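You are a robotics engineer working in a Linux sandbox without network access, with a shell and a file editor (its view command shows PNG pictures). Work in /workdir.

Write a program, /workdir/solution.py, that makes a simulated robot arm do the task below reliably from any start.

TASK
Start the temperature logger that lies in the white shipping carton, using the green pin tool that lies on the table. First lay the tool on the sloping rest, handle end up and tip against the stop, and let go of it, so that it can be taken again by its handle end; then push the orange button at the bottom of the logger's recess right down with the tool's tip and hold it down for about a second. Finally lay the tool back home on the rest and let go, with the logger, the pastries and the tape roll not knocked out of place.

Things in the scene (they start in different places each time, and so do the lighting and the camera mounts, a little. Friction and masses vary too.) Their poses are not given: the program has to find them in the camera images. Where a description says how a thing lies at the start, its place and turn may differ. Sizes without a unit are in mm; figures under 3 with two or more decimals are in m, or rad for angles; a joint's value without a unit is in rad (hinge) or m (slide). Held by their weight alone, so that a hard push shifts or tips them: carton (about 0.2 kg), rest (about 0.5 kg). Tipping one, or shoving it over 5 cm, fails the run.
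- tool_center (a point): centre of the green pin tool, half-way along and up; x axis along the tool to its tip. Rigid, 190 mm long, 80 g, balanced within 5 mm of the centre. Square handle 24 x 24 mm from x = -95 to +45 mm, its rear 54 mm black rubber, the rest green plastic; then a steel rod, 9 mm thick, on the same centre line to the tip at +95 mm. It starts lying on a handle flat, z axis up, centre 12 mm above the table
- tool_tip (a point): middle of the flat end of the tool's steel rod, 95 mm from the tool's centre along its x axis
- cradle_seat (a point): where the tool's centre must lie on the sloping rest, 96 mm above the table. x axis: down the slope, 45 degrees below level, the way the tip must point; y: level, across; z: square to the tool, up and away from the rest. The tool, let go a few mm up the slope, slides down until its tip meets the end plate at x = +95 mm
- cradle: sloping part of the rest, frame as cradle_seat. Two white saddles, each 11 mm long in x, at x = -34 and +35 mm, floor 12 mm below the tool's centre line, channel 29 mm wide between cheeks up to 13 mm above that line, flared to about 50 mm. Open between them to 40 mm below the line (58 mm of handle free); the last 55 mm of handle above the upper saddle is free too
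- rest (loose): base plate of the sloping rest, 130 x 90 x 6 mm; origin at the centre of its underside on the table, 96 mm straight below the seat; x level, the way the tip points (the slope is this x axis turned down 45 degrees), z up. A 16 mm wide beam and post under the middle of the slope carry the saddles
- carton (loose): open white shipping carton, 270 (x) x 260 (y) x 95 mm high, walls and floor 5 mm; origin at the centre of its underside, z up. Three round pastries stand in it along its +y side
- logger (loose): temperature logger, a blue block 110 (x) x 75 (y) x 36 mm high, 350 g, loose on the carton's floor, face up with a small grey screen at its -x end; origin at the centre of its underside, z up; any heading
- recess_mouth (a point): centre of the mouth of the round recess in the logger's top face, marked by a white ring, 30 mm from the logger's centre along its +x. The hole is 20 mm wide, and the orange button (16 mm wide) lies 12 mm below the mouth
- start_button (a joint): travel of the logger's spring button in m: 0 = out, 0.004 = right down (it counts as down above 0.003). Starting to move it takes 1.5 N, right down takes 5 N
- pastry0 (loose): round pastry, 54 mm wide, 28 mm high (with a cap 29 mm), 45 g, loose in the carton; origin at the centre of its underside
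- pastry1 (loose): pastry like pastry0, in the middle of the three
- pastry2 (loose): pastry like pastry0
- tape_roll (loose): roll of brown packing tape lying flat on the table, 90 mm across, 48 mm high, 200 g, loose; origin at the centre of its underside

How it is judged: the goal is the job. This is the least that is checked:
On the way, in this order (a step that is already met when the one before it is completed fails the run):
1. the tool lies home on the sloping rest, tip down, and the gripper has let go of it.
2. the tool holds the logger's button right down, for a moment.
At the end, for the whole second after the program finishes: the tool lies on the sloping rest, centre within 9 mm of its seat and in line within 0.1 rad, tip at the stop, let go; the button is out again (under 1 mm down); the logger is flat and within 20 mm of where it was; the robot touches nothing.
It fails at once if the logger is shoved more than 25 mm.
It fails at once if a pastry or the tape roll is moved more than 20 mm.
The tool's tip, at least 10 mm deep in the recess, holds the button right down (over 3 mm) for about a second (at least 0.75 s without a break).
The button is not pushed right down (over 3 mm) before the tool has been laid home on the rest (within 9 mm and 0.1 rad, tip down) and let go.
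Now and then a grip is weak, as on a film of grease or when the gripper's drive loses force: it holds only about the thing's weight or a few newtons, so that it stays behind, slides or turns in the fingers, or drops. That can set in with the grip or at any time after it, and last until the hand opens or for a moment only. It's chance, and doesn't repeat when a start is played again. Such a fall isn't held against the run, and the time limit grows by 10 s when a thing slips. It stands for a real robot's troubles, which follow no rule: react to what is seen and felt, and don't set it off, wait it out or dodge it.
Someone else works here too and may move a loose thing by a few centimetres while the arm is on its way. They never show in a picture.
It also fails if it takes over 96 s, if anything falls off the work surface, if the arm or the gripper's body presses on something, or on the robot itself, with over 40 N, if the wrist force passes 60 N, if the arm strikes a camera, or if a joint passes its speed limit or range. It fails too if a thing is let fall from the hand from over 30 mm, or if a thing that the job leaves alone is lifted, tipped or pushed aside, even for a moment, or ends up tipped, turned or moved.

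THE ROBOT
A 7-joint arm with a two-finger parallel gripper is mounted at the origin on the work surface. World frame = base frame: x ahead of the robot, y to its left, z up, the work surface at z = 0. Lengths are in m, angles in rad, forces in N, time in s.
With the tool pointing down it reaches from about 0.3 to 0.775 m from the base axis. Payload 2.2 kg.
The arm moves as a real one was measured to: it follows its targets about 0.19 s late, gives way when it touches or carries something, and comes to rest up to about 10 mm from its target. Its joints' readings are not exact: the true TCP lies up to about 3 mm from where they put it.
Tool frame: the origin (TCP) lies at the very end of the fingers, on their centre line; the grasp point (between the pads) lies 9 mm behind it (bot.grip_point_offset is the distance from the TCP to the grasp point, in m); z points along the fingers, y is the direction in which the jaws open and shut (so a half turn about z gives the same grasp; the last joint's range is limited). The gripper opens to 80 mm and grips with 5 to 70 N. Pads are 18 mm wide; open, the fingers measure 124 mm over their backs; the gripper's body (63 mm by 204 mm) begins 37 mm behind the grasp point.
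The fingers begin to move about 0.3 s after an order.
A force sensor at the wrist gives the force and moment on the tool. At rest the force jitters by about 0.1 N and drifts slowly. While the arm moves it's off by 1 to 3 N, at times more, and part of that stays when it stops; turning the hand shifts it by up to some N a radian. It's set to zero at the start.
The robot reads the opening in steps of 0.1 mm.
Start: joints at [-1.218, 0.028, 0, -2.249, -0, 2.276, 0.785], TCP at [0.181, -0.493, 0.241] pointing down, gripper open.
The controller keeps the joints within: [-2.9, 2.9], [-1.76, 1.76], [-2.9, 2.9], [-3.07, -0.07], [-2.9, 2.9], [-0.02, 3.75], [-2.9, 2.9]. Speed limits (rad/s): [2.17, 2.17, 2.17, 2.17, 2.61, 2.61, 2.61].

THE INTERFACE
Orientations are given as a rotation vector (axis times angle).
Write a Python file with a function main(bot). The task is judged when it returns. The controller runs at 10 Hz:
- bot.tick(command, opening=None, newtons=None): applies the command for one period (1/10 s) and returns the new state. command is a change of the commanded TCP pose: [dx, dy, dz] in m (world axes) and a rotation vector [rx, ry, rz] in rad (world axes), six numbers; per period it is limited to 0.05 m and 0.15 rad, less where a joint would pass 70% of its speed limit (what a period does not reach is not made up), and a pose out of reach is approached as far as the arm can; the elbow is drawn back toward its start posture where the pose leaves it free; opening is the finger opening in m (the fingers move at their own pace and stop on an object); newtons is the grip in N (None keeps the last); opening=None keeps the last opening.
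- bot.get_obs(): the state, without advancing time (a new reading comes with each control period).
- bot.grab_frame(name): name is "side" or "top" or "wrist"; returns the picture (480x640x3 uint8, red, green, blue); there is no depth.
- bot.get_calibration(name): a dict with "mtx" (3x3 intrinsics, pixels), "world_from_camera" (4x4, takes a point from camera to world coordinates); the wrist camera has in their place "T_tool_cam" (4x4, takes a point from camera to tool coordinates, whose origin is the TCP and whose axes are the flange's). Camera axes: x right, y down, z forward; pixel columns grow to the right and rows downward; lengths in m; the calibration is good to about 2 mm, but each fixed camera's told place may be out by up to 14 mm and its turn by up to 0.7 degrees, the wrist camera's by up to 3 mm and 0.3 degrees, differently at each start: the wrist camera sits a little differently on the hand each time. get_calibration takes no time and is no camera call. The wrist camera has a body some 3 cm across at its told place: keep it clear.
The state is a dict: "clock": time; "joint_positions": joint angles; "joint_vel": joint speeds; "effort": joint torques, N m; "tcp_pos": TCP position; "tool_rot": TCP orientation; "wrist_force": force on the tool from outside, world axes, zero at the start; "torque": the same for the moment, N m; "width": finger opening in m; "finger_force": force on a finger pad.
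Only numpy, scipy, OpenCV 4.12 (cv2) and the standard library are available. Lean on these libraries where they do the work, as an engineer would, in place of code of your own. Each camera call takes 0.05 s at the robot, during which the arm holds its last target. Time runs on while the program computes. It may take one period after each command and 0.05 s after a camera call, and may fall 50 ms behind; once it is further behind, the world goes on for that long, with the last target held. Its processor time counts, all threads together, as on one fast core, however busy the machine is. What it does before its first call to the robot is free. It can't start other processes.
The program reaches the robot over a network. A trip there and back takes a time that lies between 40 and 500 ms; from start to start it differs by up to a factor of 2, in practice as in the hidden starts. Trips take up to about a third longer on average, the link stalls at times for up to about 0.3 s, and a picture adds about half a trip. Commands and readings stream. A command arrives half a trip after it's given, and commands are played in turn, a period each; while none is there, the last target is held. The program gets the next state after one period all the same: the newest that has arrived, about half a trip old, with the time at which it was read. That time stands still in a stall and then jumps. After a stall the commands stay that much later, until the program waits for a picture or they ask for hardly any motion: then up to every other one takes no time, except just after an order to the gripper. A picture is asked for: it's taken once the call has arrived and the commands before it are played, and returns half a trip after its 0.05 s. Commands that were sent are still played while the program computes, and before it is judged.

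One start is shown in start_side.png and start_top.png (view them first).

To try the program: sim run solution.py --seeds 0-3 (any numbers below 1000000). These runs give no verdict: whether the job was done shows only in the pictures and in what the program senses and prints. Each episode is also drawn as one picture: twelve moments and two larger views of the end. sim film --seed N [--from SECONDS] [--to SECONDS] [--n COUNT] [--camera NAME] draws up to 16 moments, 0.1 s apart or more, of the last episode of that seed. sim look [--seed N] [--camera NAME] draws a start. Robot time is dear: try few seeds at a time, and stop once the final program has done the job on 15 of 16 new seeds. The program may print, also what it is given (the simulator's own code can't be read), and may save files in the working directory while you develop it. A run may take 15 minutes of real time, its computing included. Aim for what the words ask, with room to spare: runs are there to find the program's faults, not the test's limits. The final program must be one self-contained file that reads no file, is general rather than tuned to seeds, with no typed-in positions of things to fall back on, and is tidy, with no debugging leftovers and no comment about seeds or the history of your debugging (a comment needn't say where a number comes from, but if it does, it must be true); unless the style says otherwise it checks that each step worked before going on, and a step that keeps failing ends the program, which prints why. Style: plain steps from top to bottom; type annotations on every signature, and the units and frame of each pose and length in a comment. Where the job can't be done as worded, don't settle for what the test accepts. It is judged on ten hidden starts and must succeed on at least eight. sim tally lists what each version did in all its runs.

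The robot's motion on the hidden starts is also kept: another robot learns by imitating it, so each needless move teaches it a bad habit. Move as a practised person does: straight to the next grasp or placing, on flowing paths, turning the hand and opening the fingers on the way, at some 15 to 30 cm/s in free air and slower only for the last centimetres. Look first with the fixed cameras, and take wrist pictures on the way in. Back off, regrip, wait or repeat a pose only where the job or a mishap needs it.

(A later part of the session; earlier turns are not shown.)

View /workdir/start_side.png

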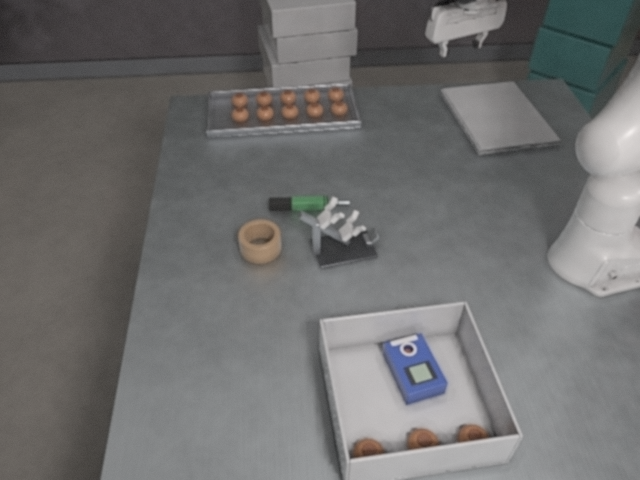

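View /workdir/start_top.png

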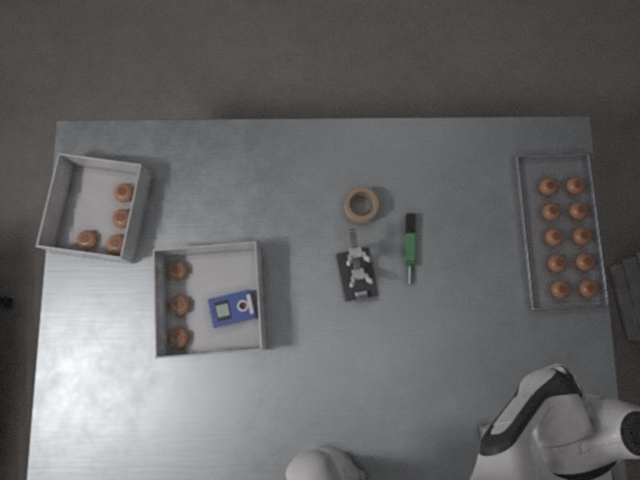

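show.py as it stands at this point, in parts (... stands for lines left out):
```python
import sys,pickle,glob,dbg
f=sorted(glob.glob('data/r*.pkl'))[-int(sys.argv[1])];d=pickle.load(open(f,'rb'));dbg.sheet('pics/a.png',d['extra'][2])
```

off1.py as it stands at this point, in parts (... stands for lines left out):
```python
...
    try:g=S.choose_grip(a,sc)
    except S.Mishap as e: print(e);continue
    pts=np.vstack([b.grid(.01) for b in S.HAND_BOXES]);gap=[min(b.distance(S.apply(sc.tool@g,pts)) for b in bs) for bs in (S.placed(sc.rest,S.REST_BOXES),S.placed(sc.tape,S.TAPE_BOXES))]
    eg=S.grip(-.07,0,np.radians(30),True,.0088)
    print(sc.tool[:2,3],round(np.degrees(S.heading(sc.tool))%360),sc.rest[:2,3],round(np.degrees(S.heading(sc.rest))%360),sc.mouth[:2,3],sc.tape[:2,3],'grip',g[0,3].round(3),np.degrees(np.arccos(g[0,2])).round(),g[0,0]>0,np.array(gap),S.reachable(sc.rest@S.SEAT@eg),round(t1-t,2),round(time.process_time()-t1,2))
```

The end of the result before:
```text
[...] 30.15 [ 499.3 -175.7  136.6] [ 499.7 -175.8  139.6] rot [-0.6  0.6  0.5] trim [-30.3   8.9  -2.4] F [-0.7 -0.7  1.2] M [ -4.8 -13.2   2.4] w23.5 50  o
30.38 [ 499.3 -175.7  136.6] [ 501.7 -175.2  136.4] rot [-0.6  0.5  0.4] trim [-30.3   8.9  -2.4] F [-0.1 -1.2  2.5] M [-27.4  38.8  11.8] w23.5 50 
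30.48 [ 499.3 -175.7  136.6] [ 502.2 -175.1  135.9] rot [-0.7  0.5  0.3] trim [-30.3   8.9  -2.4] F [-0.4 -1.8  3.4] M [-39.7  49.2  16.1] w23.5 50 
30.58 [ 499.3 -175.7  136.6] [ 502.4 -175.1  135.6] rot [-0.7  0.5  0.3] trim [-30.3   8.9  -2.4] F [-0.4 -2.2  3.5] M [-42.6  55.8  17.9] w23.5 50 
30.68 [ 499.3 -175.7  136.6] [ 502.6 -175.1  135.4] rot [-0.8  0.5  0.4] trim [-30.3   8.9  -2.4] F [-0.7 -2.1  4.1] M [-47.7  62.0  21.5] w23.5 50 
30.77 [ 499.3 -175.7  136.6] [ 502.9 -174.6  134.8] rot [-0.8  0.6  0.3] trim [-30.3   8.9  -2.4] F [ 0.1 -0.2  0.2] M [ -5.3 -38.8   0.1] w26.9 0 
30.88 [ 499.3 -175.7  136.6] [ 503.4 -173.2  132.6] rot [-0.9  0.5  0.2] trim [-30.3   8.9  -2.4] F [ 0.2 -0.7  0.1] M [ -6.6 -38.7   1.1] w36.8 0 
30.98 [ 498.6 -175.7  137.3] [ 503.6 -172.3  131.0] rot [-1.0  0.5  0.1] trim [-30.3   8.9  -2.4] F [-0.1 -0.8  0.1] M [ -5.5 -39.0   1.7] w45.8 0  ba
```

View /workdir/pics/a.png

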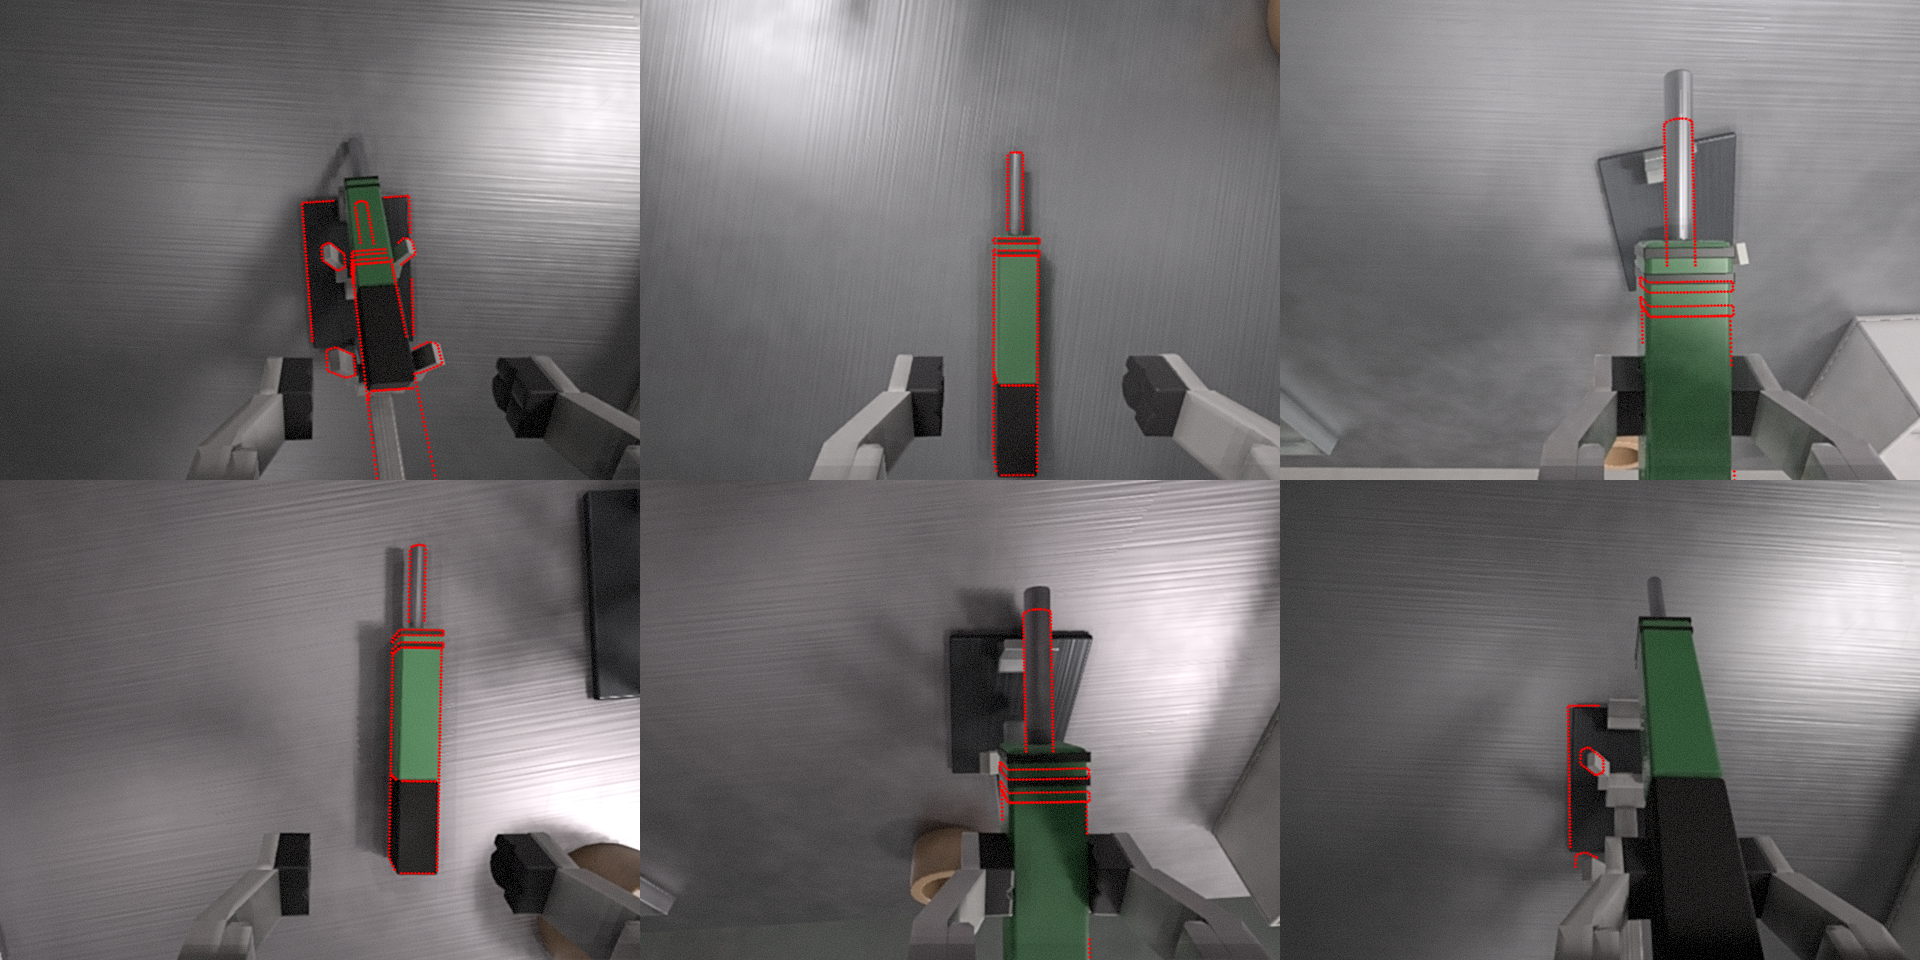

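```bash
cd /workdir; sim film --seed 0 --from 28.6 --to 31.0 --n 9 --camera wrist
```

```text
picture: /workdir/pics/part_0_0.png
```

View /workdir/pics/part_0_0.png

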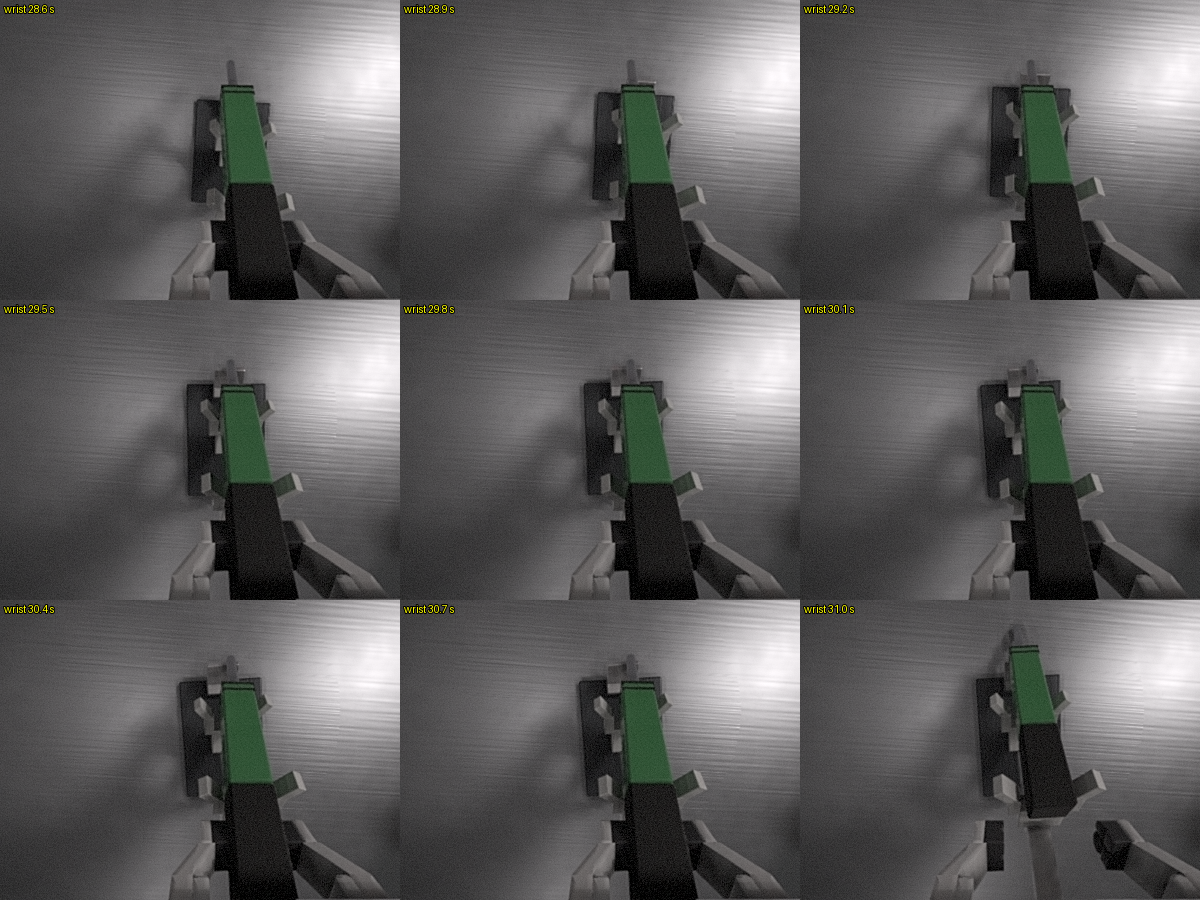

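```bash
cd /workdir; cat > an1.py <<'E'
import pickle,glob,numpy as np,solution as S,kin
np.set_printoptions(precision=2,suppress=True,linewidth=200)
def H(o):
    T=S.pose(*o['tcp_pos']);T[:3,:3]=S.Rotation.from_rotvec(o['tool_rot']).as_matrix();return T
def vel(o): return kin.fk(o['joint_positions'])[1]@o['joint_vel']
for f in sorted(glob.glob('data/r*.pkl')):
    d=pickle.load(open(f,'rb'));print(f)
    for p in d['pics'][1:]: print('  ',round(p[2]['clock'],2),round(p[3]['clock']-p[2]['clock'],3),'move',(p[3]['tcp_pos']-p[2]['tcp_pos'])*1e3,np.degrees(S.turn_between(H(p[2]),H(p[3]))),'v',vel(p[2])[:3]*1e3,vel(p[3])[:3]*1e3)
    for l in d['log']:
        o=l[3];r=abs(o['joint_vel'])/[2.17,2.17,2.17,2.17,2.61,2.61,2.61]
        if r.max()>.62:print('     sat',round(o['clock'],1),r.argmax()+1,r.max().round(2),o['joint_positions'])
d=pickle.load(open(sorted(glob.glob('data/e*.pkl'))[0],'rb'));W=[p for p in d['pics'] if p[0]=='wrist'];X=d['cal']['wrist']['T_tool_cam'];K=d['cal']['wrist']['mtx']
for i in range(2,16,2):
    def meas(im,T):
        v=S.View.of(im,K,T@X)
        if i<12: return (S.fit(v,[(S.REST_PATCHES[:1],20)]+S.REST_STAGES,S.pose(.487,-.052,0,3.12),(0.01, 0.01, 0.003, 0.1, 0.008, 0.008),[])[0]@S.SEAT)[:3,3]
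        return S.fit(v,S.RING_STAGES,S.spot_mouth(v,(.55,.23),(.13,.13)),(0.005, 0.005, 0.002, 1e-4, 1e-4, 1e-4),[])[0][:3,3]
    ref=meas(W[i+1][1],H(W[i+1][3]));a,b=W[i][2],W[i][3];D=b['clock']-a['clock'];e=[]
    from scipy.interpolate import CubicHermiteSpline as CH
    sp=CH([0,D],[a['joint_positions'],b['joint_positions']],[a['joint_vel'],b['joint_vel']])
    ts=np.arange(0,min(D,.16),.02)
    for t in ts: e.append(np.linalg.norm(meas(W[i][1],kin.fk(sp(D-t))[0])-ref)*1e3)
    print(i,round(D,3),np.array(e))
E
python3 an1.py
```

```text
data/r1799217792.2.pkl
   4.57 0.325 move [ -0.9   -7.34 -22.09] [0.1  1.08 1.2 ] v [   2.77    3.16 -134.55] [  9.57 -29.73   3.32]
   9.7 0.183 move [-3.25 -0.11  3.1 ] [-0.05 -0.65 -0.43] v [-48.69  24.26  14.22] [ 2.54 -8.53 14.64]
   14.34 0.15 move [ 2.35 -0.84 -4.97] [-0.04  0.84 -0.  ] v [35.56 -8.95 -9.  ] [  0.88  -4.02 -42.93]
   19.25 0.258 move [-0.35  7.71  2.52] [-0.19 -1.83 -0.57] v [-12.4  106.84  29.22] [ 6.57 -7.    2.69]
   20.81 0.217 move [ 3.44  1.88 -3.02] [ 0.03 -0.19  0.08] v [ 10.55   9.77 -35.21] [17.17  8.48  1.4 ]
   27.43 0.192 move [ 2.14  2.02 -5.73] [-0.06  0.56  0.25] v [ -2.88   1.08 -71.44] [20.78 11.79  1.12]
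   31.88 0.192 move [-6.99  0.94  3.39] [ 0.01  0.08 -0.01] v [-60.83   3.31  53.98] [-22.36   2.84  -8.64]
     sat 9.1 4 0.62 [-0.36  0.21  0.03 -2.22 -0.09  2.25 -2.69]
     sat 13.9 6 0.7 [-0.15  0.14  0.04 -2.49  0.02  2.68 -2.45]
     sat 14.0 6 0.64 [-0.15  0.14  0.04 -2.4   0.01  2.5  -2.44]
data/r1799218147.7.pkl
   3.4 0.208 move [ 0.26 -5.32 -6.58] [-0.22  0.05  0.37] v [ -4.99 -19.78 -91.98] [  9.19 -23.65  11.29]
   9.06 0.192 move [-4.21  7.36 -0.08] [ 0.55 -0.5   1.32] v [-41.63  54.69  -3.45] [-6.18 18.92  1.27]
     sat 8.5 7 0.65 [-0.61  0.01  0.24 -2.64  0.1   2.8  -2.49]
     sat 8.8 3 0.66 [-0.3  -0.12 -0.02 -2.83  0.26  2.95 -2.82]
     sat 8.9 3 0.68 [-0.15 -0.16 -0.18 -2.86  0.24  2.97 -2.85]
data/r1799218148.1.pkl
   4.36 0.142 move [ 0.35 -4.81 -2.18] [-0.53  0.03  0.38] v [ -4.03 -30.81 -55.86] [  8.5  -26.05  11.68]
   9.2 0.217 move [-12.24   1.19   4.02] [-0.47 -0.77  0.03] v [-126.49   73.2   -10.04] [ -6.32 -28.14  31.82]
     sat 8.6 4 0.64 [-0.39  0.5   0.04 -1.77 -0.05  2.19 -2.52]
     sat 8.7 4 0.66 [-0.39  0.42  0.06 -1.91 -0.03  2.35 -2.52]
     sat 8.8 4 0.69 [-0.39  0.34  0.08 -2.06 -0.    2.52 -2.53]
     sat 8.9 4 0.72 [-0.38  0.27  0.1  -2.21  0.04  2.69 -2.55]
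     sat 9.0 4 0.66 [-0.38  0.22  0.14 -2.37  0.11  2.85 -2.59]
data/r1799218159.5.pkl
   4.78 0.15 move [ 1.1  -4.05 -4.03] [ 0.09 -0.21 -0.  ] v [ -2.63 -33.63 -65.47] [ 16.5  -21.82   4.4 ]
   9.83 0.192 move [-6.62 -5.03 -0.02] [-0.42  0.1  -0.66] v [-87.81   1.31 -28.61] [ -0.46 -16.77  12.68]
   14.42 0.133 move [ 1.3  -1.79 -2.67] [ 0.17  0.55 -0.23] v [28.56 -8.01  7.2 ] [ -5.77 -17.71 -36.18]
   19.46 0.133 move [ 2.32  0.99 -0.06] [ 0.09 -0.23 -0.11] v [16.58 25.51  0.08] [19.12 -5.97  1.53]
   20.95 0.133 move [ 0.65  0.6  -0.51] [-0.09 -0.16 -0.02] v [  7.4    5.32 -12.06] [5.42 1.11 2.34]
   27.24 0.358 move [ -0.74  -4.04 -22.91] [-0.23  2.85  0.49] v [ -32.92  -69.9  -124.15] [20.66  5.53 -0.64]
   31.82 0.467 move [-38.41  -0.07  41.52] [-0.2  -0.13 -0.53] v [-108.42  -16.9   124.4 ] [-34.19   8.78   5.22]
     sat 9.2 4 0.64 [-0.9   0.44  0.57 -1.92 -0.37  2.2  -2.74]
     sat 9.3 4 0.66 [-0.97  0.34  0.6  -2.06 -0.29  2.34 -2.75]
     sat 9.4 4 0.69 [-1.02  0.25  0.63 -2.2  -0.18  2.48 -2.78]
     sat 9.5 4 0.73 [-1.1   0.16  0.7  -2.36 -0.06  2.61 -2.83]
     sat 9.8 1 0.66 [-1.48  0.04  1.09 -2.65  0.06  2.81 -2.86]
     sat 14.0 6 0.69 [-1.1   0.16  0.7  -2.52 -0.15  2.65 -2.71]
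     sat 14.1 6 0.63 [-1.07  0.16  0.7  -2.43 -0.19  2.47 -2.66]
data/r1799218161.3.pkl
   4.47 0.142 move [ 0.26 -5.07 -2.79] [-0.32  0.13  0.37] v [ -7.44 -35.32 -53.45] [ 11.06 -34.09   7.68]
   9.27 0.225 move [-6.86  4.15  1.93] [-0.1  -1.59  0.78] v [-56.13  74.1   -6.51] [ -7.68 -11.38  17.35]
   13.88 0.158 move [ 4.51 -1.83 -6.34] [-0.27  0.82 -0.01] v [ 49.63  -4.18 -10.83] [ 11.6  -16.51 -48.73]
   18.63 0.217 move [-3.36  1.96  1.8 ] [-0.05 -1.08 -0.46] v [-46.79  51.27  14.43] [-0.24 -2.69  2.07]
   20.2 0.258 move [ 6.09  2.61 -2.92] [0.3  0.11 0.07] v [ 24.     4.48 -33.68] [20.53 16.66  3.64]
   26.12 0.175 move [ 3.28  3.3  -5.46] [0.15 0.26 0.35] v [ 16.04  13.35 -80.62] [22.52 15.42  6.87]
   30.63 0.358 move [-20.14   1.22  13.62] [ 0.25  0.59 -0.12] v [-100.71   -8.53  104.58] [-18.48   9.04 -12.56]
     sat 8.8 6 0.65 [-0.36  0.43  0.04 -1.86 -0.07  2.07 -2.53]
     sat 8.9 6 0.69 [-0.35  0.38  0.06 -1.98 -0.06  2.23 -2.54]
     sat 9.0 6 0.68 [-0.34  0.32  0.08 -2.12 -0.03  2.43 -2.57]
     sat 13.5 6 0.65 [-0.2   0.42  0.05 -2.05  0.01  2.47 -2.62]
     sat 13.6 6 0.64 [-0.18  0.43  0.04 -1.95 -0.02  2.3  -2.6 ]
2 0.142 [5.12 3.97 2.54 0.85 1.23 3.46 5.94 8.66]
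4 0.158 [3.84 2.9  1.92 0.95 0.35 1.08 1.88 2.6 ]
6 0.25 [3.89 2.98 1.99 0.91 0.25 1.45 2.73 4.09]
8 0.175 [8.55 7.05 5.21 3.04 0.61 2.36 5.53 9.05]
10 0.242 [1.62 1.2  0.69 0.2  0.62 1.34 2.13 3.  ]
12 0.158 [2.76 2.19 1.5  0.7  0.24 1.33 2.59 4.02]
14 0.15 [5.69 4.35 2.9  1.4  0.36 2.05 3.97 6.03]
```

```bash
cd /workdir; cp solution.py v1.py; python3 - <<'E'
s=open('solution.py').read()
s=s[:s.index('# ----------------------------------------------------------------------------------------- arm')]
s=s.replace("from scipy.ndimage","from scipy.interpolate import CubicHermiteSpline\nfrom scipy.ndimage")
s=s.replace("""        greenness = green - cv2.max(red, blue)
""","""        greenness = green - cv2.max(red, blue)
        greenish = cv2.morphologyEx(3 * np.clip(greenness, 0, 16), cv2.MORPH_CLOSE, np.ones((15, 15)))  # bands filled in
""").replace('"greenish": 3 * np.clip(greenness, 0, 16)}','"greenish": greenish}')
s=s.replace('''def spot_tool(view: View, centre: Sequence[float], half: Sequence[float]) -> Array:
    """Rough pose of the tool, taken to lie flat on the table within an area (m, world)."""
    grid = level_grid(centre, half, 0.018, 0.002)''','''def spot_tool(view: View, centre: Sequence[float], half: Sequence[float], z: float = HANDLE / 2) -> Array:
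    """Rough pose of the tool within an area, taken to lie level with its centre at height z (m, world)."""
    grid = level_grid(centre, half, z + 0.006, 0.002)''')
s=s.replace('''    ends = middle + np.multiply.outer(np.outer([1, -1], np.linspace(0.055, 0.085, 7)), axis)
    ahead, behind = np.nan_to_num(view.plan("light", np.dstack([ends, np.full((2, 7), 0.018)])), nan=255).mean(axis=1)
''','''    ends = np.r_[middle, z + 0.006] + np.multiply.outer(np.outer([1, -1], np.linspace(0.055, 0.085, 7)), [*axis, 0])
    ahead, behind = np.nan_to_num(view.plan("light", ends), nan=100).mean(axis=1)
''').replace("return pose(*middle, HANDLE / 2, np.arctan2","return pose(*middle, z, np.arctan2")
s=s.replace("TOOL_STAGES = [(TOOL_ROUGH, 24), (TOOL_ROUGH, 10),","TOOL_STAGES = [(TOOL_ROUGH, 24), (TOOL_ROUGH, 12),")
s+='''# ----------------------------------------------------------------------------------------- arm

# Modified Denavit-Hartenberg table of the arm: a (m), d (m), alpha (rad).
LINKS = [(0, 0.333, 0), (0, 0, -np.pi / 2), (0, 0.316, np.pi / 2), (0.0825, 0, np.pi / 2),
         (-0.0825, 0.384, -np.pi / 2), (0, 0, np.pi / 2), (0.088, 0, np.pi / 2)]
LINK_POSES = [pose(x=a, roll=alpha) @ pose(z=d) for a, d, alpha in LINKS]
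HAND_ON_LAST_LINK = pose(z=0.2192, yaw=-np.pi / 4)
# Joint ranges that plans keep to (rad): inside the limits, the elbow bent and not swung far.
JOINT_RANGES = ([-2.8, -1.6, -0.25, -2.95, -2.0, 0.2, -2.86], [2.8, 1.6, 0.25, -0.7, 2.0, 3.55, 2.3])

PERIOD = 0.1  # s
PICTURE_AGE = 0.08  # s by which a picture is older than the state that arrives with it
FAST, NEAR, SLOW = 0.26, 0.12, 0.04  # m/s: in free air, on the way in, over the last centimetres
SPIN_SPEED, TILT_SPEED = 1.35, 0.9  # rad/s
GRIP_FORCE = 50.0  # N
PALM_DOWN = pose(roll=np.pi)


def hand_pose(joints: Array) -> Array:
    """The hand's pose at the given joint angles (rad)."""
    frame = np.eye(4)
    for link, c, s in zip(LINK_POSES, np.cos(joints), np.sin(joints)):
        frame = frame @ link @ [[c, -s, 0, 0], [s, c, 0, 0], [0, 0, 1, 0], [0, 0, 0, 1]]
    return frame @ HAND_ON_LAST_LINK


def bearing(frame: Array) -> float:
    """Direction of a pose's origin from the robot's base (rad, about the world's z)."""
    return float(np.arctan2(frame[1, 3], frame[0, 3]))


def coordinates(hand: Array) -> Array:
    """A hand pose as x, y, z (m, world), yaw, pitch, roll (rad, zero when pointing down).

    The yaw is counted so that moving linearly in these numbers never winds the last joint
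    through its stop.
    """
    yaw, pitch, roll = Rotation.from_matrix((hand @ PALM_DOWN)[:3, :3]).as_euler("ZYX")
    lowest = bearing(hand) - 2.0
    return np.r_[hand[:3, 3], lowest + (yaw - lowest) % (2 * np.pi), pitch, roll]


def reachable(hand: Array) -> bool:
    """Whether the arm can take this hand pose in a comfortable posture."""
    def misfit(joints: Array) -> Array:
        error = hand_pose(joints) - hand
        return np.r_[error[:3, 3], 0.2 * error[:3, :3].ravel(), 0.001 * joints[2]]

    last = np.clip(np.pi / 4 + bearing(hand) - coordinates(hand)[3], -2.8, 2.2)
    start = [bearing(hand), 0.4, 0, -2.0, 0, 2.4, last]
    return bool(norm(least_squares(misfit, start, bounds=JOINT_RANGES, max_nfev=15).fun) < 0.002)


class Arm:
    """Moves the hand along smooth paths, trimming away the arm's sag as it goes."""

    def __init__(self, bot: Any) -> None:
        self.bot = bot
        self.state = bot.get_obs()
        self.commanded = self.hand()  # pose that the controller has been given
        self.goal = self.hand()  # pose that the hand should have
        self.recent = deque([self.goal] * 6, maxlen=6)  # the last goals, oldest first
        self.trim = np.zeros(6)  # commanded less goal: m and rad, world axes
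        self.error = np.zeros(6)  # goal less measured: m and rad, world axes
        self.mount = np.array(bot.get_calibration("wrist")["T_tool_cam"])  # camera in the hand frame
        self.held: Array | None = None  # pose of the tool in the hand frame
        self.grip_force = GRIP_FORCE

    def hand(self) -> Array:
        """The hand's measured pose."""
        return hand_pose(self.state["joint_positions"])

    def step(self, goal: Array, opening: float | None = None, trimming: bool = True) -> None:
        """Command the hand to a pose, and the fingers to an opening (m), for one period."""
        target = goal.copy()
        target[:3, :3] = Rotation.from_rotvec(self.trim[3:]).as_matrix() @ goal[:3, :3]
        target[:3, 3] += self.trim[:3]
        change = np.r_[target[:3, 3] - self.commanded[:3, 3], turn_between(self.commanded, target)]
        before = self.state["clock"]
        self.state = self.bot.tick(change, opening=opening, newtons=self.grip_force)
        self.commanded, self.goal = target, goal
        self.recent.append(goal)
        if self.held is not None and self.state["width"] < HANDLE - 0.006:
            self.held = None
            raise Mishap("the tool slipped out of the fingers")

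        # The reading shows the goal of two to five periods ago: lagging by that much is no error.
        hand = self.hand()
        old, new = (np.r_[g[:3, 3] - hand[:3, 3], turn_between(hand, g)] for g in (self.recent[0], self.recent[3]))
        weights = np.array([1, 1, 1, 0.15, 0.15, 0.15]) ** 2
        travel = new - old
        squared = travel @ (weights * travel)
        self.error = old + np.clip(-old @ (weights * travel) / (squared + 1e-12), 0, 1) * travel
        if trimming and self.state["clock"] > before:
            speed = np.sqrt(squared) / (3 * PERIOD)
            self.trim += np.interp(speed, [NEAR, FAST * 0.7], [0.22, 0.03]) * self.error

    def path(self, legs: Sequence[tuple[Array, float]]) -> Iterator[Array]:
        """Hand poses, one per period, through (pose, speed in m/s) legs with rounded corners."""
        knots = np.array([coordinates(self.goal)] + [coordinates(end) for end, _ in legs])
        durations = [max(np.hypot(norm(leg[:3]) / speed, norm(leg[4:]) / min(TILT_SPEED, 6 * speed)),
                         abs(leg[3]) / min(SPIN_SPEED, 6 * speed), 1e-3)
                     for leg, (_, speed) in zip(np.diff(knots, axis=0), legs)]
        times = np.r_[0, np.cumsum(durations)]
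        samples = np.linspace(0, times[-1], int(np.ceil(times[-1] / PERIOD)) + 1)
        track = np.stack([np.interp(samples, times, column) for column in knots.T], axis=1)
        track = gaussian_filter1d(np.pad(track, ((2, 2), (0, 0)), "edge"), 1.3, axis=0, mode="nearest", radius=2)
        return (pose(*row) @ PALM_DOWN for row in track[1:])

    def move(self, legs: Sequence[tuple[Array, float]], opening: float | None = None,
             stop: Callable[[], bool] = lambda: False, trimming: bool = True) -> bool:
        """Follow the legs; False if `stop` cut the move short, in which case the hand stops pushing."""
        for goal in self.path(legs):
            self.step(goal, opening, trimming)
            if stop():
                self.stop_pushing()
                return False
        return True

    def settle(self, tolerance: float, stop: Callable[[], bool]) -> None:
        """Give the hand a moment to come within `tolerance` (m) of its goal."""
        for _ in range(8):
            if norm(self.goal[:3, 3] - self.state["tcp_pos"]) < tolerance:
                return
            self.step(self.goal)
            if stop():
                return self.stop_pushing()

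    def stop_pushing(self) -> None:
        """Make the hand's measured pose its goal."""
        self.step(self.hand(), trimming=False)
        self.recent.extend([self.goal] * 6)

    def force_from_now(self) -> Callable[[], Array]:
        """A gauge of the wrist force (N, world axes) that reads zero now."""
        zero = np.array(self.state["wrist_force"])
        return lambda: self.state["wrist_force"] - zero

    def close_on(self, tool: Array) -> None:
        """Close the fingers on the tool, which lies at the given pose."""
        widths = deque(maxlen=2)
        for count in range(25):
            before = self.state["clock"]
            self.step(self.goal, 0.0, trimming=count < 5)
            if self.state["clock"] > before:
                widths.append(self.state["width"])
            if len(widths) == 2 and widths[1] < HANDLE + 0.012 and np.ptp(widths) < 0.0005:
                break
        if abs(self.state["width"] - HANDLE) > 0.004 or self.state["finger_force"] < GRIP_FORCE / 3:
            raise Mishap("the fingers have no firm hold on the handle")
        self.held = inv(self.hand()) @ tool
        # The pads centre the handle and square it up, whatever way it lay.
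        self.held = pose(self.held[0, 3], 0, self.held[2, 3], pitch=np.arctan2(-self.held[2, 0], self.held[0, 0]),
                         roll=0 if self.held[1, 1] > 0 else np.pi)

    def open(self, opening: float) -> None:
        """Let go: start the fingers towards an opening (m) and wait until they are off the handle."""
        self.held = None
        for _ in range(20):
            self.step(self.goal, opening, trimming=False)
            if self.state["width"] > HANDLE + 0.006:
                self.grip_force = GRIP_FORCE
                return
        raise Mishap("the fingers do not open")

    def look_fixed(self, name: str) -> View:
        """Take a picture with a fixed camera."""
        calibration = self.bot.get_calibration(name)
        return View.of(self.bot.grab_frame(name), calibration["mtx"], calibration["world_from_camera"])

    def look(self, wait: int = 2) -> View:
        """Take a wrist picture, after `wait` periods in which the lagging arm catches up."""
        for _ in range(wait):
            self.step(self.goal)
        before = self.state
        image = self.bot.grab_frame("wrist")
        self.state = self.bot.get_obs()
        self.recent.extend([self.goal] * 2)
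        joints = self.state["joint_positions"]
        if self.state["clock"] - before["clock"] > PICTURE_AGE:
            history = [[state[key] for state in (before, self.state)] for key in ("clock", "joint_positions", "joint_vel")]
            joints = CubicHermiteSpline(*history)(self.state["clock"] - PICTURE_AGE)
        return View.of(image, self.bot.get_calibration("wrist")["mtx"], hand_pose(joints) @ self.mount)

    def hand_in(self, view: View) -> Array:
        """The hand's pose when a wrist picture was taken."""
        return view.camera @ inv(self.mount)

    def fingers_in(self, view: View) -> list[Box]:
        """The fingers (world frame) when a wrist picture was taken."""
        return placed(self.hand_in(view), finger_boxes(self.state["width"]))


# ------------------------------------------------------------------------------ finding things

WORK_AREA = ((0.58, -0.05), (0.38, 0.52))  # centre and half sizes of the searched part of the table (m, world)
FAIR_FIT, GOOD_FIT = 0.45, 0.68  # shares of an outline that lie on edges


@dataclass
class Scene:
    """Latest known poses (world frame)."""
    tool: Array
    rest: Array
    mouth: Array
    tape: Array
    free_place: Array  # where the tool lay at first

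    def tool_is_home(self) -> bool:
        seat = self.rest @ SEAT
        return norm(self.tool[:3, 3] - seat[:3, 3]) < 0.007 and self.tool[:3, 0] @ seat[:3, 0] > np.cos(0.085)


def survey(arm: Arm) -> Scene:
    """Find everything roughly in the top camera."""
    view = arm.look_fixed("top")
    mouth = spot_mouth(view, *WORK_AREA)
    grid = level_grid(*WORK_AREA, 0.006, 0.005)
    on_logger = norm(grid[..., :2] - mouth[:2, 3], axis=2) < 0.11
    rest = spot_rest(view, grid, np.radians(np.arange(120, 241, 5)), on_logger)
    tool = spot_tool(view, *WORK_AREA)
    return Scene(tool, rest, mouth, spot_tape(view, *WORK_AREA), tool)


def measure_rest(arm: Arm, view: View, rough: Array, tool: Array) -> Array:
    """The rest's pose from a wrist picture, given a rough one and the pose of the tool in front of it."""
    grid = level_grid(rough[:2, 3], (0.16, 0.16), 0.006, 0.004)
    handle = placed(tool, TOOL_BOXES)
    hidden = view.hidden(grid.reshape(-1, 3), handle).reshape(grid.shape[:2])
    guess = spot_rest(view, grid, heading(rough) + np.radians(np.arange(-20, 21, 4)), hidden)
    rest, support = fit(view, REST_STAGES, guess, (0.01, 0.01, 0.003, 0.1, 0.008, 0.008), arm.fingers_in(view) + handle)
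    if support < FAIR_FIT:
        raise Mishap("the rest cannot be made out")
    return rest


def fit_tool(view: View, guesses: Iterable[tuple[Array, Sequence[float]]], blockers: Sequence[Box]) -> Array:
    """The tool's pose in a wrist picture, from the first good or else the best (guess, spread)."""
    best, best_support = np.eye(4), 0.0
    for guess, spread in guesses:
        tool, support = fit(view, TOOL_STAGES, guess, spread, blockers)
        if support > best_support:
            best, best_support = tool, support
        if support > GOOD_FIT:
            break
    if best_support < FAIR_FIT:
        raise Mishap("the tool cannot be made out")
    return best


def measure_loose_tool(arm: Arm, view: View, scene: Scene) -> Array:
    """The pose of the tool, lying flat or leaning on something, from a wrist picture."""
    area = (view.camera[:2, 3], (0.3, 0.3))

    def guesses() -> Iterator[tuple[Array, Sequence[float]]]:
        yield spot_tool(view, *area), (0.02, 0.02, 0.002, 0.1, 0.005, 0.005)
        loose = (0.02, 0.02, 0.02, 0.2, 0.2, 0.15)
        yield scene.tool, loose
        for pitch in (0, 0.3, -0.3, 0.7, -0.7, 1.1):
            level = spot_tool(view, *area, 0.015 + 0.095 * abs(np.sin(pitch)))
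            for yaw in (0, np.pi):
                yield level @ pose(yaw=yaw, pitch=pitch), loose

    return fit_tool(view, guesses(), arm.fingers_in(view) + placed(scene.rest, SADDLE_BOXES))


def measure_seated_tool(arm: Arm, view: View, scene: Scene) -> None:
    """Update the poses of the rest and of the tool on it from a wrist picture; the tool must lie home."""
    scene.rest = measure_rest(arm, view, scene.rest, scene.rest @ SEAT)
    guesses = [(scene.rest @ SEAT @ pose(x=x), (0.01, 0.005, 0.001, 0.05, 0.005, 0.02)) for x in (0, -0.007)]
    scene.tool = fit_tool(view, guesses, arm.fingers_in(view) + placed(scene.rest, SADDLE_BOXES))
    if not scene.tool_is_home():
        raise Mishap("the tool does not lie home on the rest")


def measure_grip(arm: Arm, view: View, most_turn: float) -> Array:
    """Update the tool's pose in the hand from a wrist picture, and return its pose in the world.

    It must not have turned by more than `most_turn` (rad), nor slid far, since it was last seen.
    """
    hand, before = arm.hand_in(view), arm.held
    guesses = [(hand @ before @ pose(x=x), (0.01, 0.002, 0.005, 0.015, 0.1, 0.01)) for x in (0, 0.007, -0.007)]
    tool = fit_tool(view, guesses, arm.fingers_in(view))
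    arm.held = inv(hand) @ tool
    if norm(turn_between(before, arm.held)) > most_turn or norm((arm.held @ inv(before))[:3, 3]) > 0.011:
        raise Mishap("the tool has shifted in the fingers")
    return tool


def measure_mouth(arm: Arm, view: View, rough: Array, tool: Array) -> Array:
    """The mouth's pose from a wrist picture, given a rough one and the pose of the tool in front of it."""
    guess = spot_mouth(view, rough[:2, 3], (0.13, 0.13))
    mouth, support = fit(view, RING_STAGES, guess, (0.005, 0.005, 0.002, 1e-4, 1e-4, 1e-4),
                         arm.fingers_in(view) + placed(tool, TOOL_BOXES))
    if support < FAIR_FIT:
        raise Mishap("the logger's white ring cannot be made out")
    return mouth


# --------------------------------------------------------------------------------------- steps

OPENING = 0.060  # m, on the way to and from the handle
MIDDLE, END = 0.010, -0.070  # m, tool frame: where the pads take the handle, between or above the saddles
HOVER = pose(x=-0.035, z=0.072)  # seat frame: the tool's pose while the rest is looked at
CARRY_HEIGHT = 0.295  # m, world: at this hand height even a dangling tool clears the rest and the carton
TRIES = 3  # per step


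def grip(arm: Arm, along: float, above: float, angle: float, camera_ahead: bool = True) -> Array:
    """A hand pose in the tool's frame.

    The pads take the handle at x = `along`, z = `above` (m), the fingers make `angle` (rad) with
    the tool's axis, and the camera is on the side of the tip or of the handle's end.
    """
    return (pose(x=along, z=above, pitch=angle - np.pi / 2) @ pose(yaw=0 if camera_ahead else np.pi)
            @ PALM_DOWN @ pose(z=arm.bot.grip_point_offset))


def end_grip(arm: Arm) -> Array:
    """The grip for pressing (tool frame): slanted so that the wrist camera sees the tip."""
    return grip(arm, END, 0, np.radians(30))


HAND_POINTS = np.vstack([box.grid(0.02) for box in HAND_BOXES])  # m, hand frame
FINGER_POINTS = np.vstack([box.grid(0.008) for box in finger_boxes(OPENING)])  # m, hand frame


def clearance(scene: Scene, hand: Array) -> float:
    """Gap (m) between the open hand, on its last 5 cm to this pose, and the things around it."""
    body, fingers = (np.vstack([apply(hand @ pose(z=-back), points) for back in (0, 0.025, 0.05)])
                     for points in (HAND_POINTS, FINGER_POINTS))
    things = placed(scene.rest, REST_BOXES) + placed(scene.tape, TAPE_BOXES)
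    around_logger = Box(at_height(scene.mouth, 0), np.array([0.13, 0.13, CARTON_HEIGHT]))
    whole = np.vstack([body, fingers])
    return min(body[:, 2].min(), around_logger.distance(body), *(box.distance(whole) for box in things))


def choose_grip(arm: Arm, scene: Scene) -> Array:
    """The grip (tool frame) for the loose tool that is clear of things and suits the rest too."""
    options = []
    for along, angles, extra_cost in [(MIDDLE, (52, 60, 70, 80, 90), 0), (END, (30, 45, 60, 75, 90), 3)]:
        for camera_ahead, degrees in product((True, False), angles):
            option = grip(arm, along, 0.005, np.radians(degrees), camera_ahead)
            gap = clearance(scene, scene.tool @ option)
            cost = extra_cost + 2 * (not camera_ahead) + abs(degrees - 62) / 20 + 300 * max(0, 0.02 - gap)
            if gap > 0.003:
                options.append((cost, option))
    seat = scene.rest @ SEAT
    for _, option in sorted(options, key=lambda entry: entry[0]):
        if all(reachable(tool @ option) for tool in (seat @ HOVER, seat, scene.tool)):
            return option
    raise Mishap("the tool lies where the hand cannot take it")


def pick_up(arm: Arm, scene: Scene) -> None:
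    """Take the loose tool, measuring its pose on the way in."""
    chosen = choose_grip(arm, scene)
    hover = scene.tool @ chosen @ pose(z=-0.11)
    arm.move([(pose(z=0.05) @ hover, FAST), (hover, NEAR * 1.4)], OPENING)
    scene.tool = measure_loose_tool(arm, arm.look(), scene)

    grasp = scene.tool @ chosen
    if hover[:3, 0] @ grasp[:3, 0] < 0.7:
        raise Mishap("the tool does not lie as it seemed from afar")
    force = arm.force_from_now()
    if not arm.move([(grasp @ pose(z=-0.06), NEAR * 1.3), (grasp @ pose(z=-0.015), NEAR), (grasp, SLOW)],
                    stop=lambda: norm(force()) > 8):
        raise Mishap("the hand met something on its way to the tool")
    arm.close_on(scene.tool)


def lay_on_rest(arm: Arm, scene: Scene, way: Sequence[tuple[Array, float]]) -> None:
    """Carry the tool along `way` to the rest, lay it in just short of the stop and let go."""
    def hand_at(x: float, z: float) -> Array:  # the tool at x, z (m, seat frame)
        return scene.rest @ SEAT @ pose(x=x, z=z) @ inv(arm.held)

    def caught() -> bool:
        up = (scene.rest @ SEAT)[:3, 2]
        return (force() @ up > 1.2 and arm.error[:3] @ up < -0.004) or norm(force()) > 6

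    hover = scene.rest @ SEAT @ HOVER @ inv(arm.held)
    height = max(way[-1][0][2, 3], hover[2, 3] + 0.015)
    arm.move([*way, (at_height(hover, height), FAST), (hover, NEAR * 1.4)])
    for _ in range(TRIES):
        view = arm.look()
        scene.rest = measure_rest(arm, view, scene.rest, measure_grip(arm, view, 0.17))
        force = arm.force_from_now()
        # The tool enters the saddles well short of the stop, so that the tip cannot land on top of it.
        if arm.move([(hand_at(-0.014, 0.04), NEAR), (hand_at(-0.011, 0.022), NEAR * 0.7),
                     (hand_at(-0.010, 0.008), SLOW), (hand_at(-0.004, 0.002), SLOW)], stop=caught):
            arm.settle(0.003, caught)
        if (inv(scene.rest @ SEAT) @ arm.hand() @ arm.held)[2, 3] < 0.0065:
            arm.open(OPENING)
            return
        print("the tool caught on the rest")
        arm.move([(hand_at(-0.014, 0.045), NEAR)], trimming=False)
    raise Mishap("the tool does not go into the rest")


def back_off(arm: Arm, scene: Scene, height: float) -> None:
    """Lift the open hand off the seated tool, to `height` (m, seat frame) above the handle's end."""
    seat = scene.rest @ SEAT
    clear = pose(*(0.03 * seat[:3, 2])) @ arm.goal
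    end = seat @ pose(z=height) @ end_grip(arm)
    legs = [(clear, NEAR), (end, FAST * 0.8)]
    if clear[:3, 0] @ end[:3, 0] < 0:  # the hand has to turn round, which needs room
        legs[1:1] = [(at_height(clear, 0.19), FAST), (at_height(end, 0.21), FAST)]
    arm.move(legs, OPENING)
    measure_seated_tool(arm, arm.look(), scene)


def take_by_handle_end(arm: Arm, scene: Scene) -> None:
    """From just above the seated tool, take it by the handle's end and lift it out of the saddles."""
    grasp = scene.tool @ end_grip(arm)
    out = scene.tool[:3, 2]
    arm.move([(pose(*(0.012 * out)) @ grasp, NEAR), (grasp, SLOW)])
    arm.close_on(scene.tool)
    arm.move([(pose(*(0.045 * out - 0.006 * scene.tool[:3, 0])) @ grasp, NEAR * 1.3)])
    try:
        measure_grip(arm, arm.look(wait=0), 0.1)
    except Mishap:  # the tip is still in the rest, so the tool can be lowered straight back
        arm.move([(pose(*(0.003 * out)) @ grasp, NEAR * 0.6)])
        arm.open(OPENING)
        raise


def upright(arm: Arm, mouth: Array, height: float) -> Array:
    """Hand pose that holds the tool upright with its tip `height` (m) above the mouth."""
    tip = pose(*mouth[:3, 3]) @ pose(z=height, yaw=bearing(mouth) + np.pi, pitch=np.pi / 2)
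    return tip @ inv(arm.held @ TIP)


def aim_at_recess(arm: Arm, scene: Scene) -> None:
    """Measure the tip and the recess's mouth in one wrist picture."""
    view = arm.look()
    scene.mouth = measure_mouth(arm, view, scene.mouth, measure_grip(arm, view, 0.1))


def carry_to_logger(arm: Arm, scene: Scene) -> None:
    """Carry the tool over the carton, turning it upright, and bring its tip just above the recess."""
    hover = upright(arm, scene.mouth, 0.085)
    hover = pose(*(-0.04 * hover[:2, 3])) @ hover  # a little short of it, so that the camera sees around the ring
    arm.move([(at_height(arm.goal, CARRY_HEIGHT - 0.015), FAST), (hover, FAST)])
    aim_at_recess(arm, scene)
    arm.move([(upright(arm, scene.mouth, 0.06), NEAR * 1.3), (upright(arm, scene.mouth, 0.016), NEAR)])


def press_button(arm: Arm, scene: Scene) -> None:
    """Lower the tip into the recess, push the button right down and hold it for about a second."""
    def depth() -> float:  # m, of the tip below the mouth
        return scene.mouth[2, 3] - (arm.hand() @ arm.held @ TIP)[2, 3]

    for _ in range(TRIES):
        aim_at_recess(arm, scene)
        force = arm.force_from_now()
        arm.move([(upright(arm, scene.mouth, 0.008), SLOW * 0.6), (upright(arm, scene.mouth, -BUTTON_DEPTH), SLOW)],
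                 stop=lambda: force()[2] > 4)
        last_light = arm.state["clock"]  # s: when the force was last too small to hold the button down
        for _ in range(50):
            if force()[2] > 3 and depth() < BUTTON_DEPTH / 2:
                break
            if depth() > BUTTON_DEPTH + 0.013:
                arm.stop_pushing()
                raise Mishap("the tool slides in the fingers instead of pushing the button")
            if force()[2] < 6.5:
                last_light = arm.state["clock"]
            if arm.state["clock"] - last_light > 0.85:
                arm.stop_pushing()
                return
            advance = np.clip((9 - force()[2]) * 0.00035, -0.003, 0.003)  # m
            arm.step(pose(z=-advance) @ arm.goal, trimming=False)
        print("the tip did not get the button down")
        arm.stop_pushing()
        arm.move([(upright(arm, scene.mouth, 0.016), NEAR)])
    raise Mishap("the button cannot be pushed")


def put_down(arm: Arm, scene: Scene) -> None:
    """Lay a badly held tool flat on the table and let go.

    Its tip is stood on the table and the hand swings down about it with a light grip, so the
    tool turns flat between the pads whatever its angle in the hand.
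    """
    along = (inv(arm.held) @ pose(z=-arm.bot.grip_point_offset))[0, 3]  # m, tool frame
    ahead = (arm.held[:3, 0] + arm.held[:3, 2])[0] > 0
    final_grip = grip(arm, along, 0.006, np.radians(65), ahead)
    places = [at_height(scene.free_place, HANDLE / 2) @ pose(x=x) for x in (0, -along / 2, -along)]
    place = max(places, key=lambda tool: min(clearance(scene, tool @ final_grip), 0.02))
    length = TIP[0, 3] - along
    swing = [place @ pose(x=length * (1 - np.cos(angle)), z=(length - 0.023) * np.sin(angle)) @ final_grip
             for angle in np.linspace(np.pi / 2, 0, 7)]
    arm.move([(at_height(arm.goal, CARRY_HEIGHT), FAST * 0.7), (at_height(swing[0], CARRY_HEIGHT), FAST),
              (pose(z=0.02) @ swing[0], FAST * 0.7)])
    arm.grip_force = 12.0
    arm.move([(hand, NEAR * 0.8) for hand in swing], trimming=False)
    arm.settle(0.006, lambda: False)
    arm.open(OPENING)


def recover(arm: Arm, scene: Scene) -> None:
    """After a mishap: empty the hand, raise it and find the tool again."""
    if arm.held is not None:
        put_down(arm, scene)
    arm.open(OPENING)
    arm.move([(arm.goal @ pose(z=-0.03), NEAR), (at_height(arm.goal, max(arm.goal[2, 3] + 0.05, 0.17)), FAST)])
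    try:
        scene.tool = measure_loose_tool(arm, arm.look(), scene)
    except Mishap:
        try:
            rough = spot_tool(arm.look_fixed("top"), *WORK_AREA)
        except Mishap:
            rough = spot_tool(arm.look_fixed("side"), *WORK_AREA)
        camera_over = pose(*rough[:2, 3], 0.21, bearing(rough) + np.pi * 0.9) @ PALM_DOWN
        arm.move([(at_height(arm.goal, max(arm.goal[2, 3], 0.21)), FAST), (camera_over, FAST)])
        scene.tool = measure_loose_tool(arm, arm.look(), scene)
    seat = scene.rest @ SEAT
    if norm(scene.tool[:3, 3] - seat[:3, 3]) < 0.025 and scene.tool[:3, 0] @ seat[:3, 0] > np.cos(0.15):
        arm.move([(seat @ pose(z=0.05) @ end_grip(arm), FAST * 0.8)])
        measure_seated_tool(arm, arm.look(), scene)


def main(bot: Any) -> None:
    arm = Arm(bot)
    scene, started = None, False
    for _ in range(6):
        try:
            if scene is None:
                scene = survey(arm)
            else:
                recover(arm, scene)

            if not scene.tool_is_home():
                pick_up(arm, scene)
                lay_on_rest(arm, scene, [(pose(z=0.03) @ arm.goal, NEAR * 1.4),
                                         (at_height(arm.goal, max(arm.goal[2, 3] + 0.08, 0.17)), FAST)])
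                back_off(arm, scene, 0.04)

            if not started:
                take_by_handle_end(arm, scene)
                carry_to_logger(arm, scene)
                press_button(arm, scene)
                started = True
                lay_on_rest(arm, scene, [(pose(z=0.025) @ arm.goal, NEAR), (at_height(arm.goal, CARRY_HEIGHT), FAST)])
                back_off(arm, scene, 0.06)

            print("done: the logger is started and the tool lies home on the rest")
            return
        except Mishap as mishap:
            print(f"mishap at {arm.state['clock']:.1f} s: {mishap}")
    print("giving up: the mishaps above keep recurring")
'''
s=s.replace("from itertools import compress","from itertools import compress, product").replace("Callable, Iterator","Callable, Iterable, Iterator")
open('solution.py','w').write(s)
s=open('dev.py').read()
s=s.replace("'back_off_and_check'","'back_off'").replace("'close'","'close_on'").replace(",'measure_grip','choose_grip'",",'measure_grip'").replace("if obj is S: print","if obj is S and name!='measure_grip': print")
s=s.replace("        if name=='measure_grip': h=arm.held;","        if name=='settle':print('   seat offset',((S.inv(CUR['scene'].rest@S.SEAT)@arm.hand()@arm.held)[:3,3]*1e3).round(1))\n        if name=='measure_grip': h=arm.held;")
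s=s.replace("        arm=a[0];","        arm=a[0]\n        if len(a)>1 and isinstance(a[1],S.Scene):CUR['scene']=a[1]\n        ")
open('dev.py','w').write(s)
E
sed -i 's/^        CUR\[.bot.\].extra.append/        CUR["bot"].extra.append/' dev.py; OMP_NUM_THREADS=1 python3 off1.py 2>&1| sed 's/.*grip/grip/' | head -3
sed -i 's/eg=S.grip(-.07,0,np.radians(30),True,.0088)/eg=S.end_grip(a)/' off1.py;  OMP_NUM_THREADS=1 python3 off1.py | cut -c1-150
cat > off6.py <<'E'
import pickle,glob,time,numpy as np,solution as S,dbg
np.set_printoptions(precision=3,suppress=True,linewidth=170)
class B:
    grip_point_offset=.0088
    def __init__(s,o,d):s.o=o;s.d=d
    def get_obs(s):return s.o
    def get_calibration(s,n):return s.d['cal'][n]
def load(f,i):
    d=pickle.load(open(glob.glob(f'data/r*{f}.pkl')[0],'rb'));p=[p for p in d['pics'] if p[0]=='wrist'][i];a=S.Arm(B(p[3],d))
    return a,S.View.of(p[1],d['cal']['wrist']['mtx'],a.hand()@a.mount)
if __name__=='__main__':
  for f in('8147.7','8148.1'):
    a,v=load(f,1);a.held=S.inv(S.grip(a,.005,.005,np.radians(70)));t=time.process_time();S.measure_grip(a,v,.2);print(time.process_time()-t)
  a,v=load('8159.5',-1);r=S.pose(.4609,-.1793,0,np.radians(-174.1));sc=S.Scene(r@S.SEAT,r,r,r,r);t=time.process_time();print(S.measure_loose_tool(a,v,sc),time.process_time()-t)
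  dbg.sheet('pics/a.png',[dbg.FITS[0],dbg.FITS[1],dbg.FITS[-1]])
E
OMP_NUM_THREADS=1 python3 off6.py
```

```text
Traceback (most recent call last):
  File "/workdir/off1.py", line 14, in <module>
grip(-.07,0,np.radians(30),True,.0088)
[ 0.631 -0.236] 205 [ 0.45  -0.165] 180 [0.542 0.218] [ 0.78  -0.102] grip 0.015 52.0 True [0.053 0.056] True 0.11 0.09
[ 0.562 -0.311] 98 [ 0.41 -0.07] 195 [0.655 0.2  ] [ 0.74  -0.098] grip 0.014 60.0 False [0.21  0.151] True 0.1 0.12
[ 0.534 -0.226] 170 [ 0.61  -0.085] 185 [0.526 0.209] [ 0.74  -0.186] grip 0.014 60.0 True [0.011 0.084] True 0.1 0.07
[ 0.621 -0.291] 170 [ 0.56 -0.1 ] 175 [0.563 0.156] [ 0.752 -0.166] grip 0.014 60.0 True [0.071 0.023] True 0.1 0.07
[ 0.544 -0.336] 187 [ 0.575 -0.01 ] 170 [0.536 0.209] [ 0.748 -0.15 ] grip 0.014 60.0 True [0.181 0.122] True 0.1 0.07
[ 0.488 -0.398] 186 [ 0.48  -0.055] 165 [0.5   0.261] [ 0.748 -0.19 ] grip 0.014 60.0 True [0.198 0.179] True 0.1 0.07
[ 0.49  -0.244] 186 [ 0.485 -0.055] 180 [0.556 0.216] [ 0.704 -0.146] grip 0.014 60.0 True [0.053 0.101] True 0.1 0.07
[ 0.517 -0.274] 122 [ 0.665 -0.095] 175 [0.523 0.155] [ 0.88  -0.106] grip 0.014 60.0 True [0.087 0.242] True 0.1 0.07
[ 0.553 -0.301] 206 [ 0.395 -0.17 ] 165 [0.44  0.237] [ 0.712 -0.11 ] grip 0.014 60.0 True [0.027 0.114] True 0.1 0.08
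[ 0.482 -0.375] 133 [ 0.62 -0.02] 190 [0.631 0.253] [ 0.744 -0.15 ] grip 0.014 60.0 True [0.239 0.192] True 0.1 0.07
[ 0.551 -0.26 ] 171 [ 0.455 -0.165] 190 [0.562 0.205] [ 0.74 -0.15] grip 0.014 60.0 False [0.018 0.059] True 0.1 0.09
[ 0.375 -0.403] 159 [ 0.535 -0.035] 180 [0.564 0.162] [ 0.7   -0.198] grip 0.014 60.0 True [0.256 0.214] True 0.1 0.07
   fit tool pos [ 369.4 -123.1  155.7] ypr [-177.4   37.7    0.4] d [ 9.2  0.5 -1.4] [ 1.4 -0.3 -0.2] sup 0.46
   fit tool pos [ 369.4 -123.1  155.7] ypr [-177.3   37.7    0.4] d [ 2.2  0.4 -1.4] [ 1.4 -0.2 -0.2] sup 0.46
   fit tool pos [ 377.1 -121.7  161. ] ypr [-178.    43.7    0. ] d [ 6.8 -0.8 -2. ] [ 0.9  5.8 -0.2] sup 0.35
0.10077469899999997
   fit tool pos [ 498.4 -101.8  151.6] ypr [172.9  45.   -1.9] d [ 0.9  1.3 -0.7] [0.2 4.4 0. ] sup 0.5
   fit tool pos [ 498.4 -101.8  151.5] ypr [172.9  45.   -1.9] d [-6.1  1.2 -0.7] [0.2 4.4 0. ] sup 0.51
   fit tool pos [ 499.2 -101.7  151.3] ypr [173.3  44.1  -1.6] d [ 7.5  1.  -1.3] [0.5 3.5 0.1] sup 0.44
0.10339752000000002
   fit tool pos [ 420.3 -177.2   12.1] ypr [-172.5    0.     0. ] d [6.7 2.6 0.1] [-5.3  0.   0. ] sup 0.56
   fit tool pos [ 463.6 -175.8  102.4] ypr [-172.5   37.8    0.1] d [-6.7 -3.2  2.4] [ 1.3 -7.2 -1. ] sup 0.36
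   fit tool pos [ 422.7 -179.6   57.8] ypr [-171.6   27.3    8.4] d [ 4.2  5.3 42.8] [-4.8 27.3  8.4] sup 0.69
[[-0.879  0.078 -0.471  0.423]
 [-0.129 -0.989  0.078 -0.18 ]
 [-0.459  0.129  0.879  0.058]
 [ 0.     0.     0.     1.   ]] 0.12686580800000002
```

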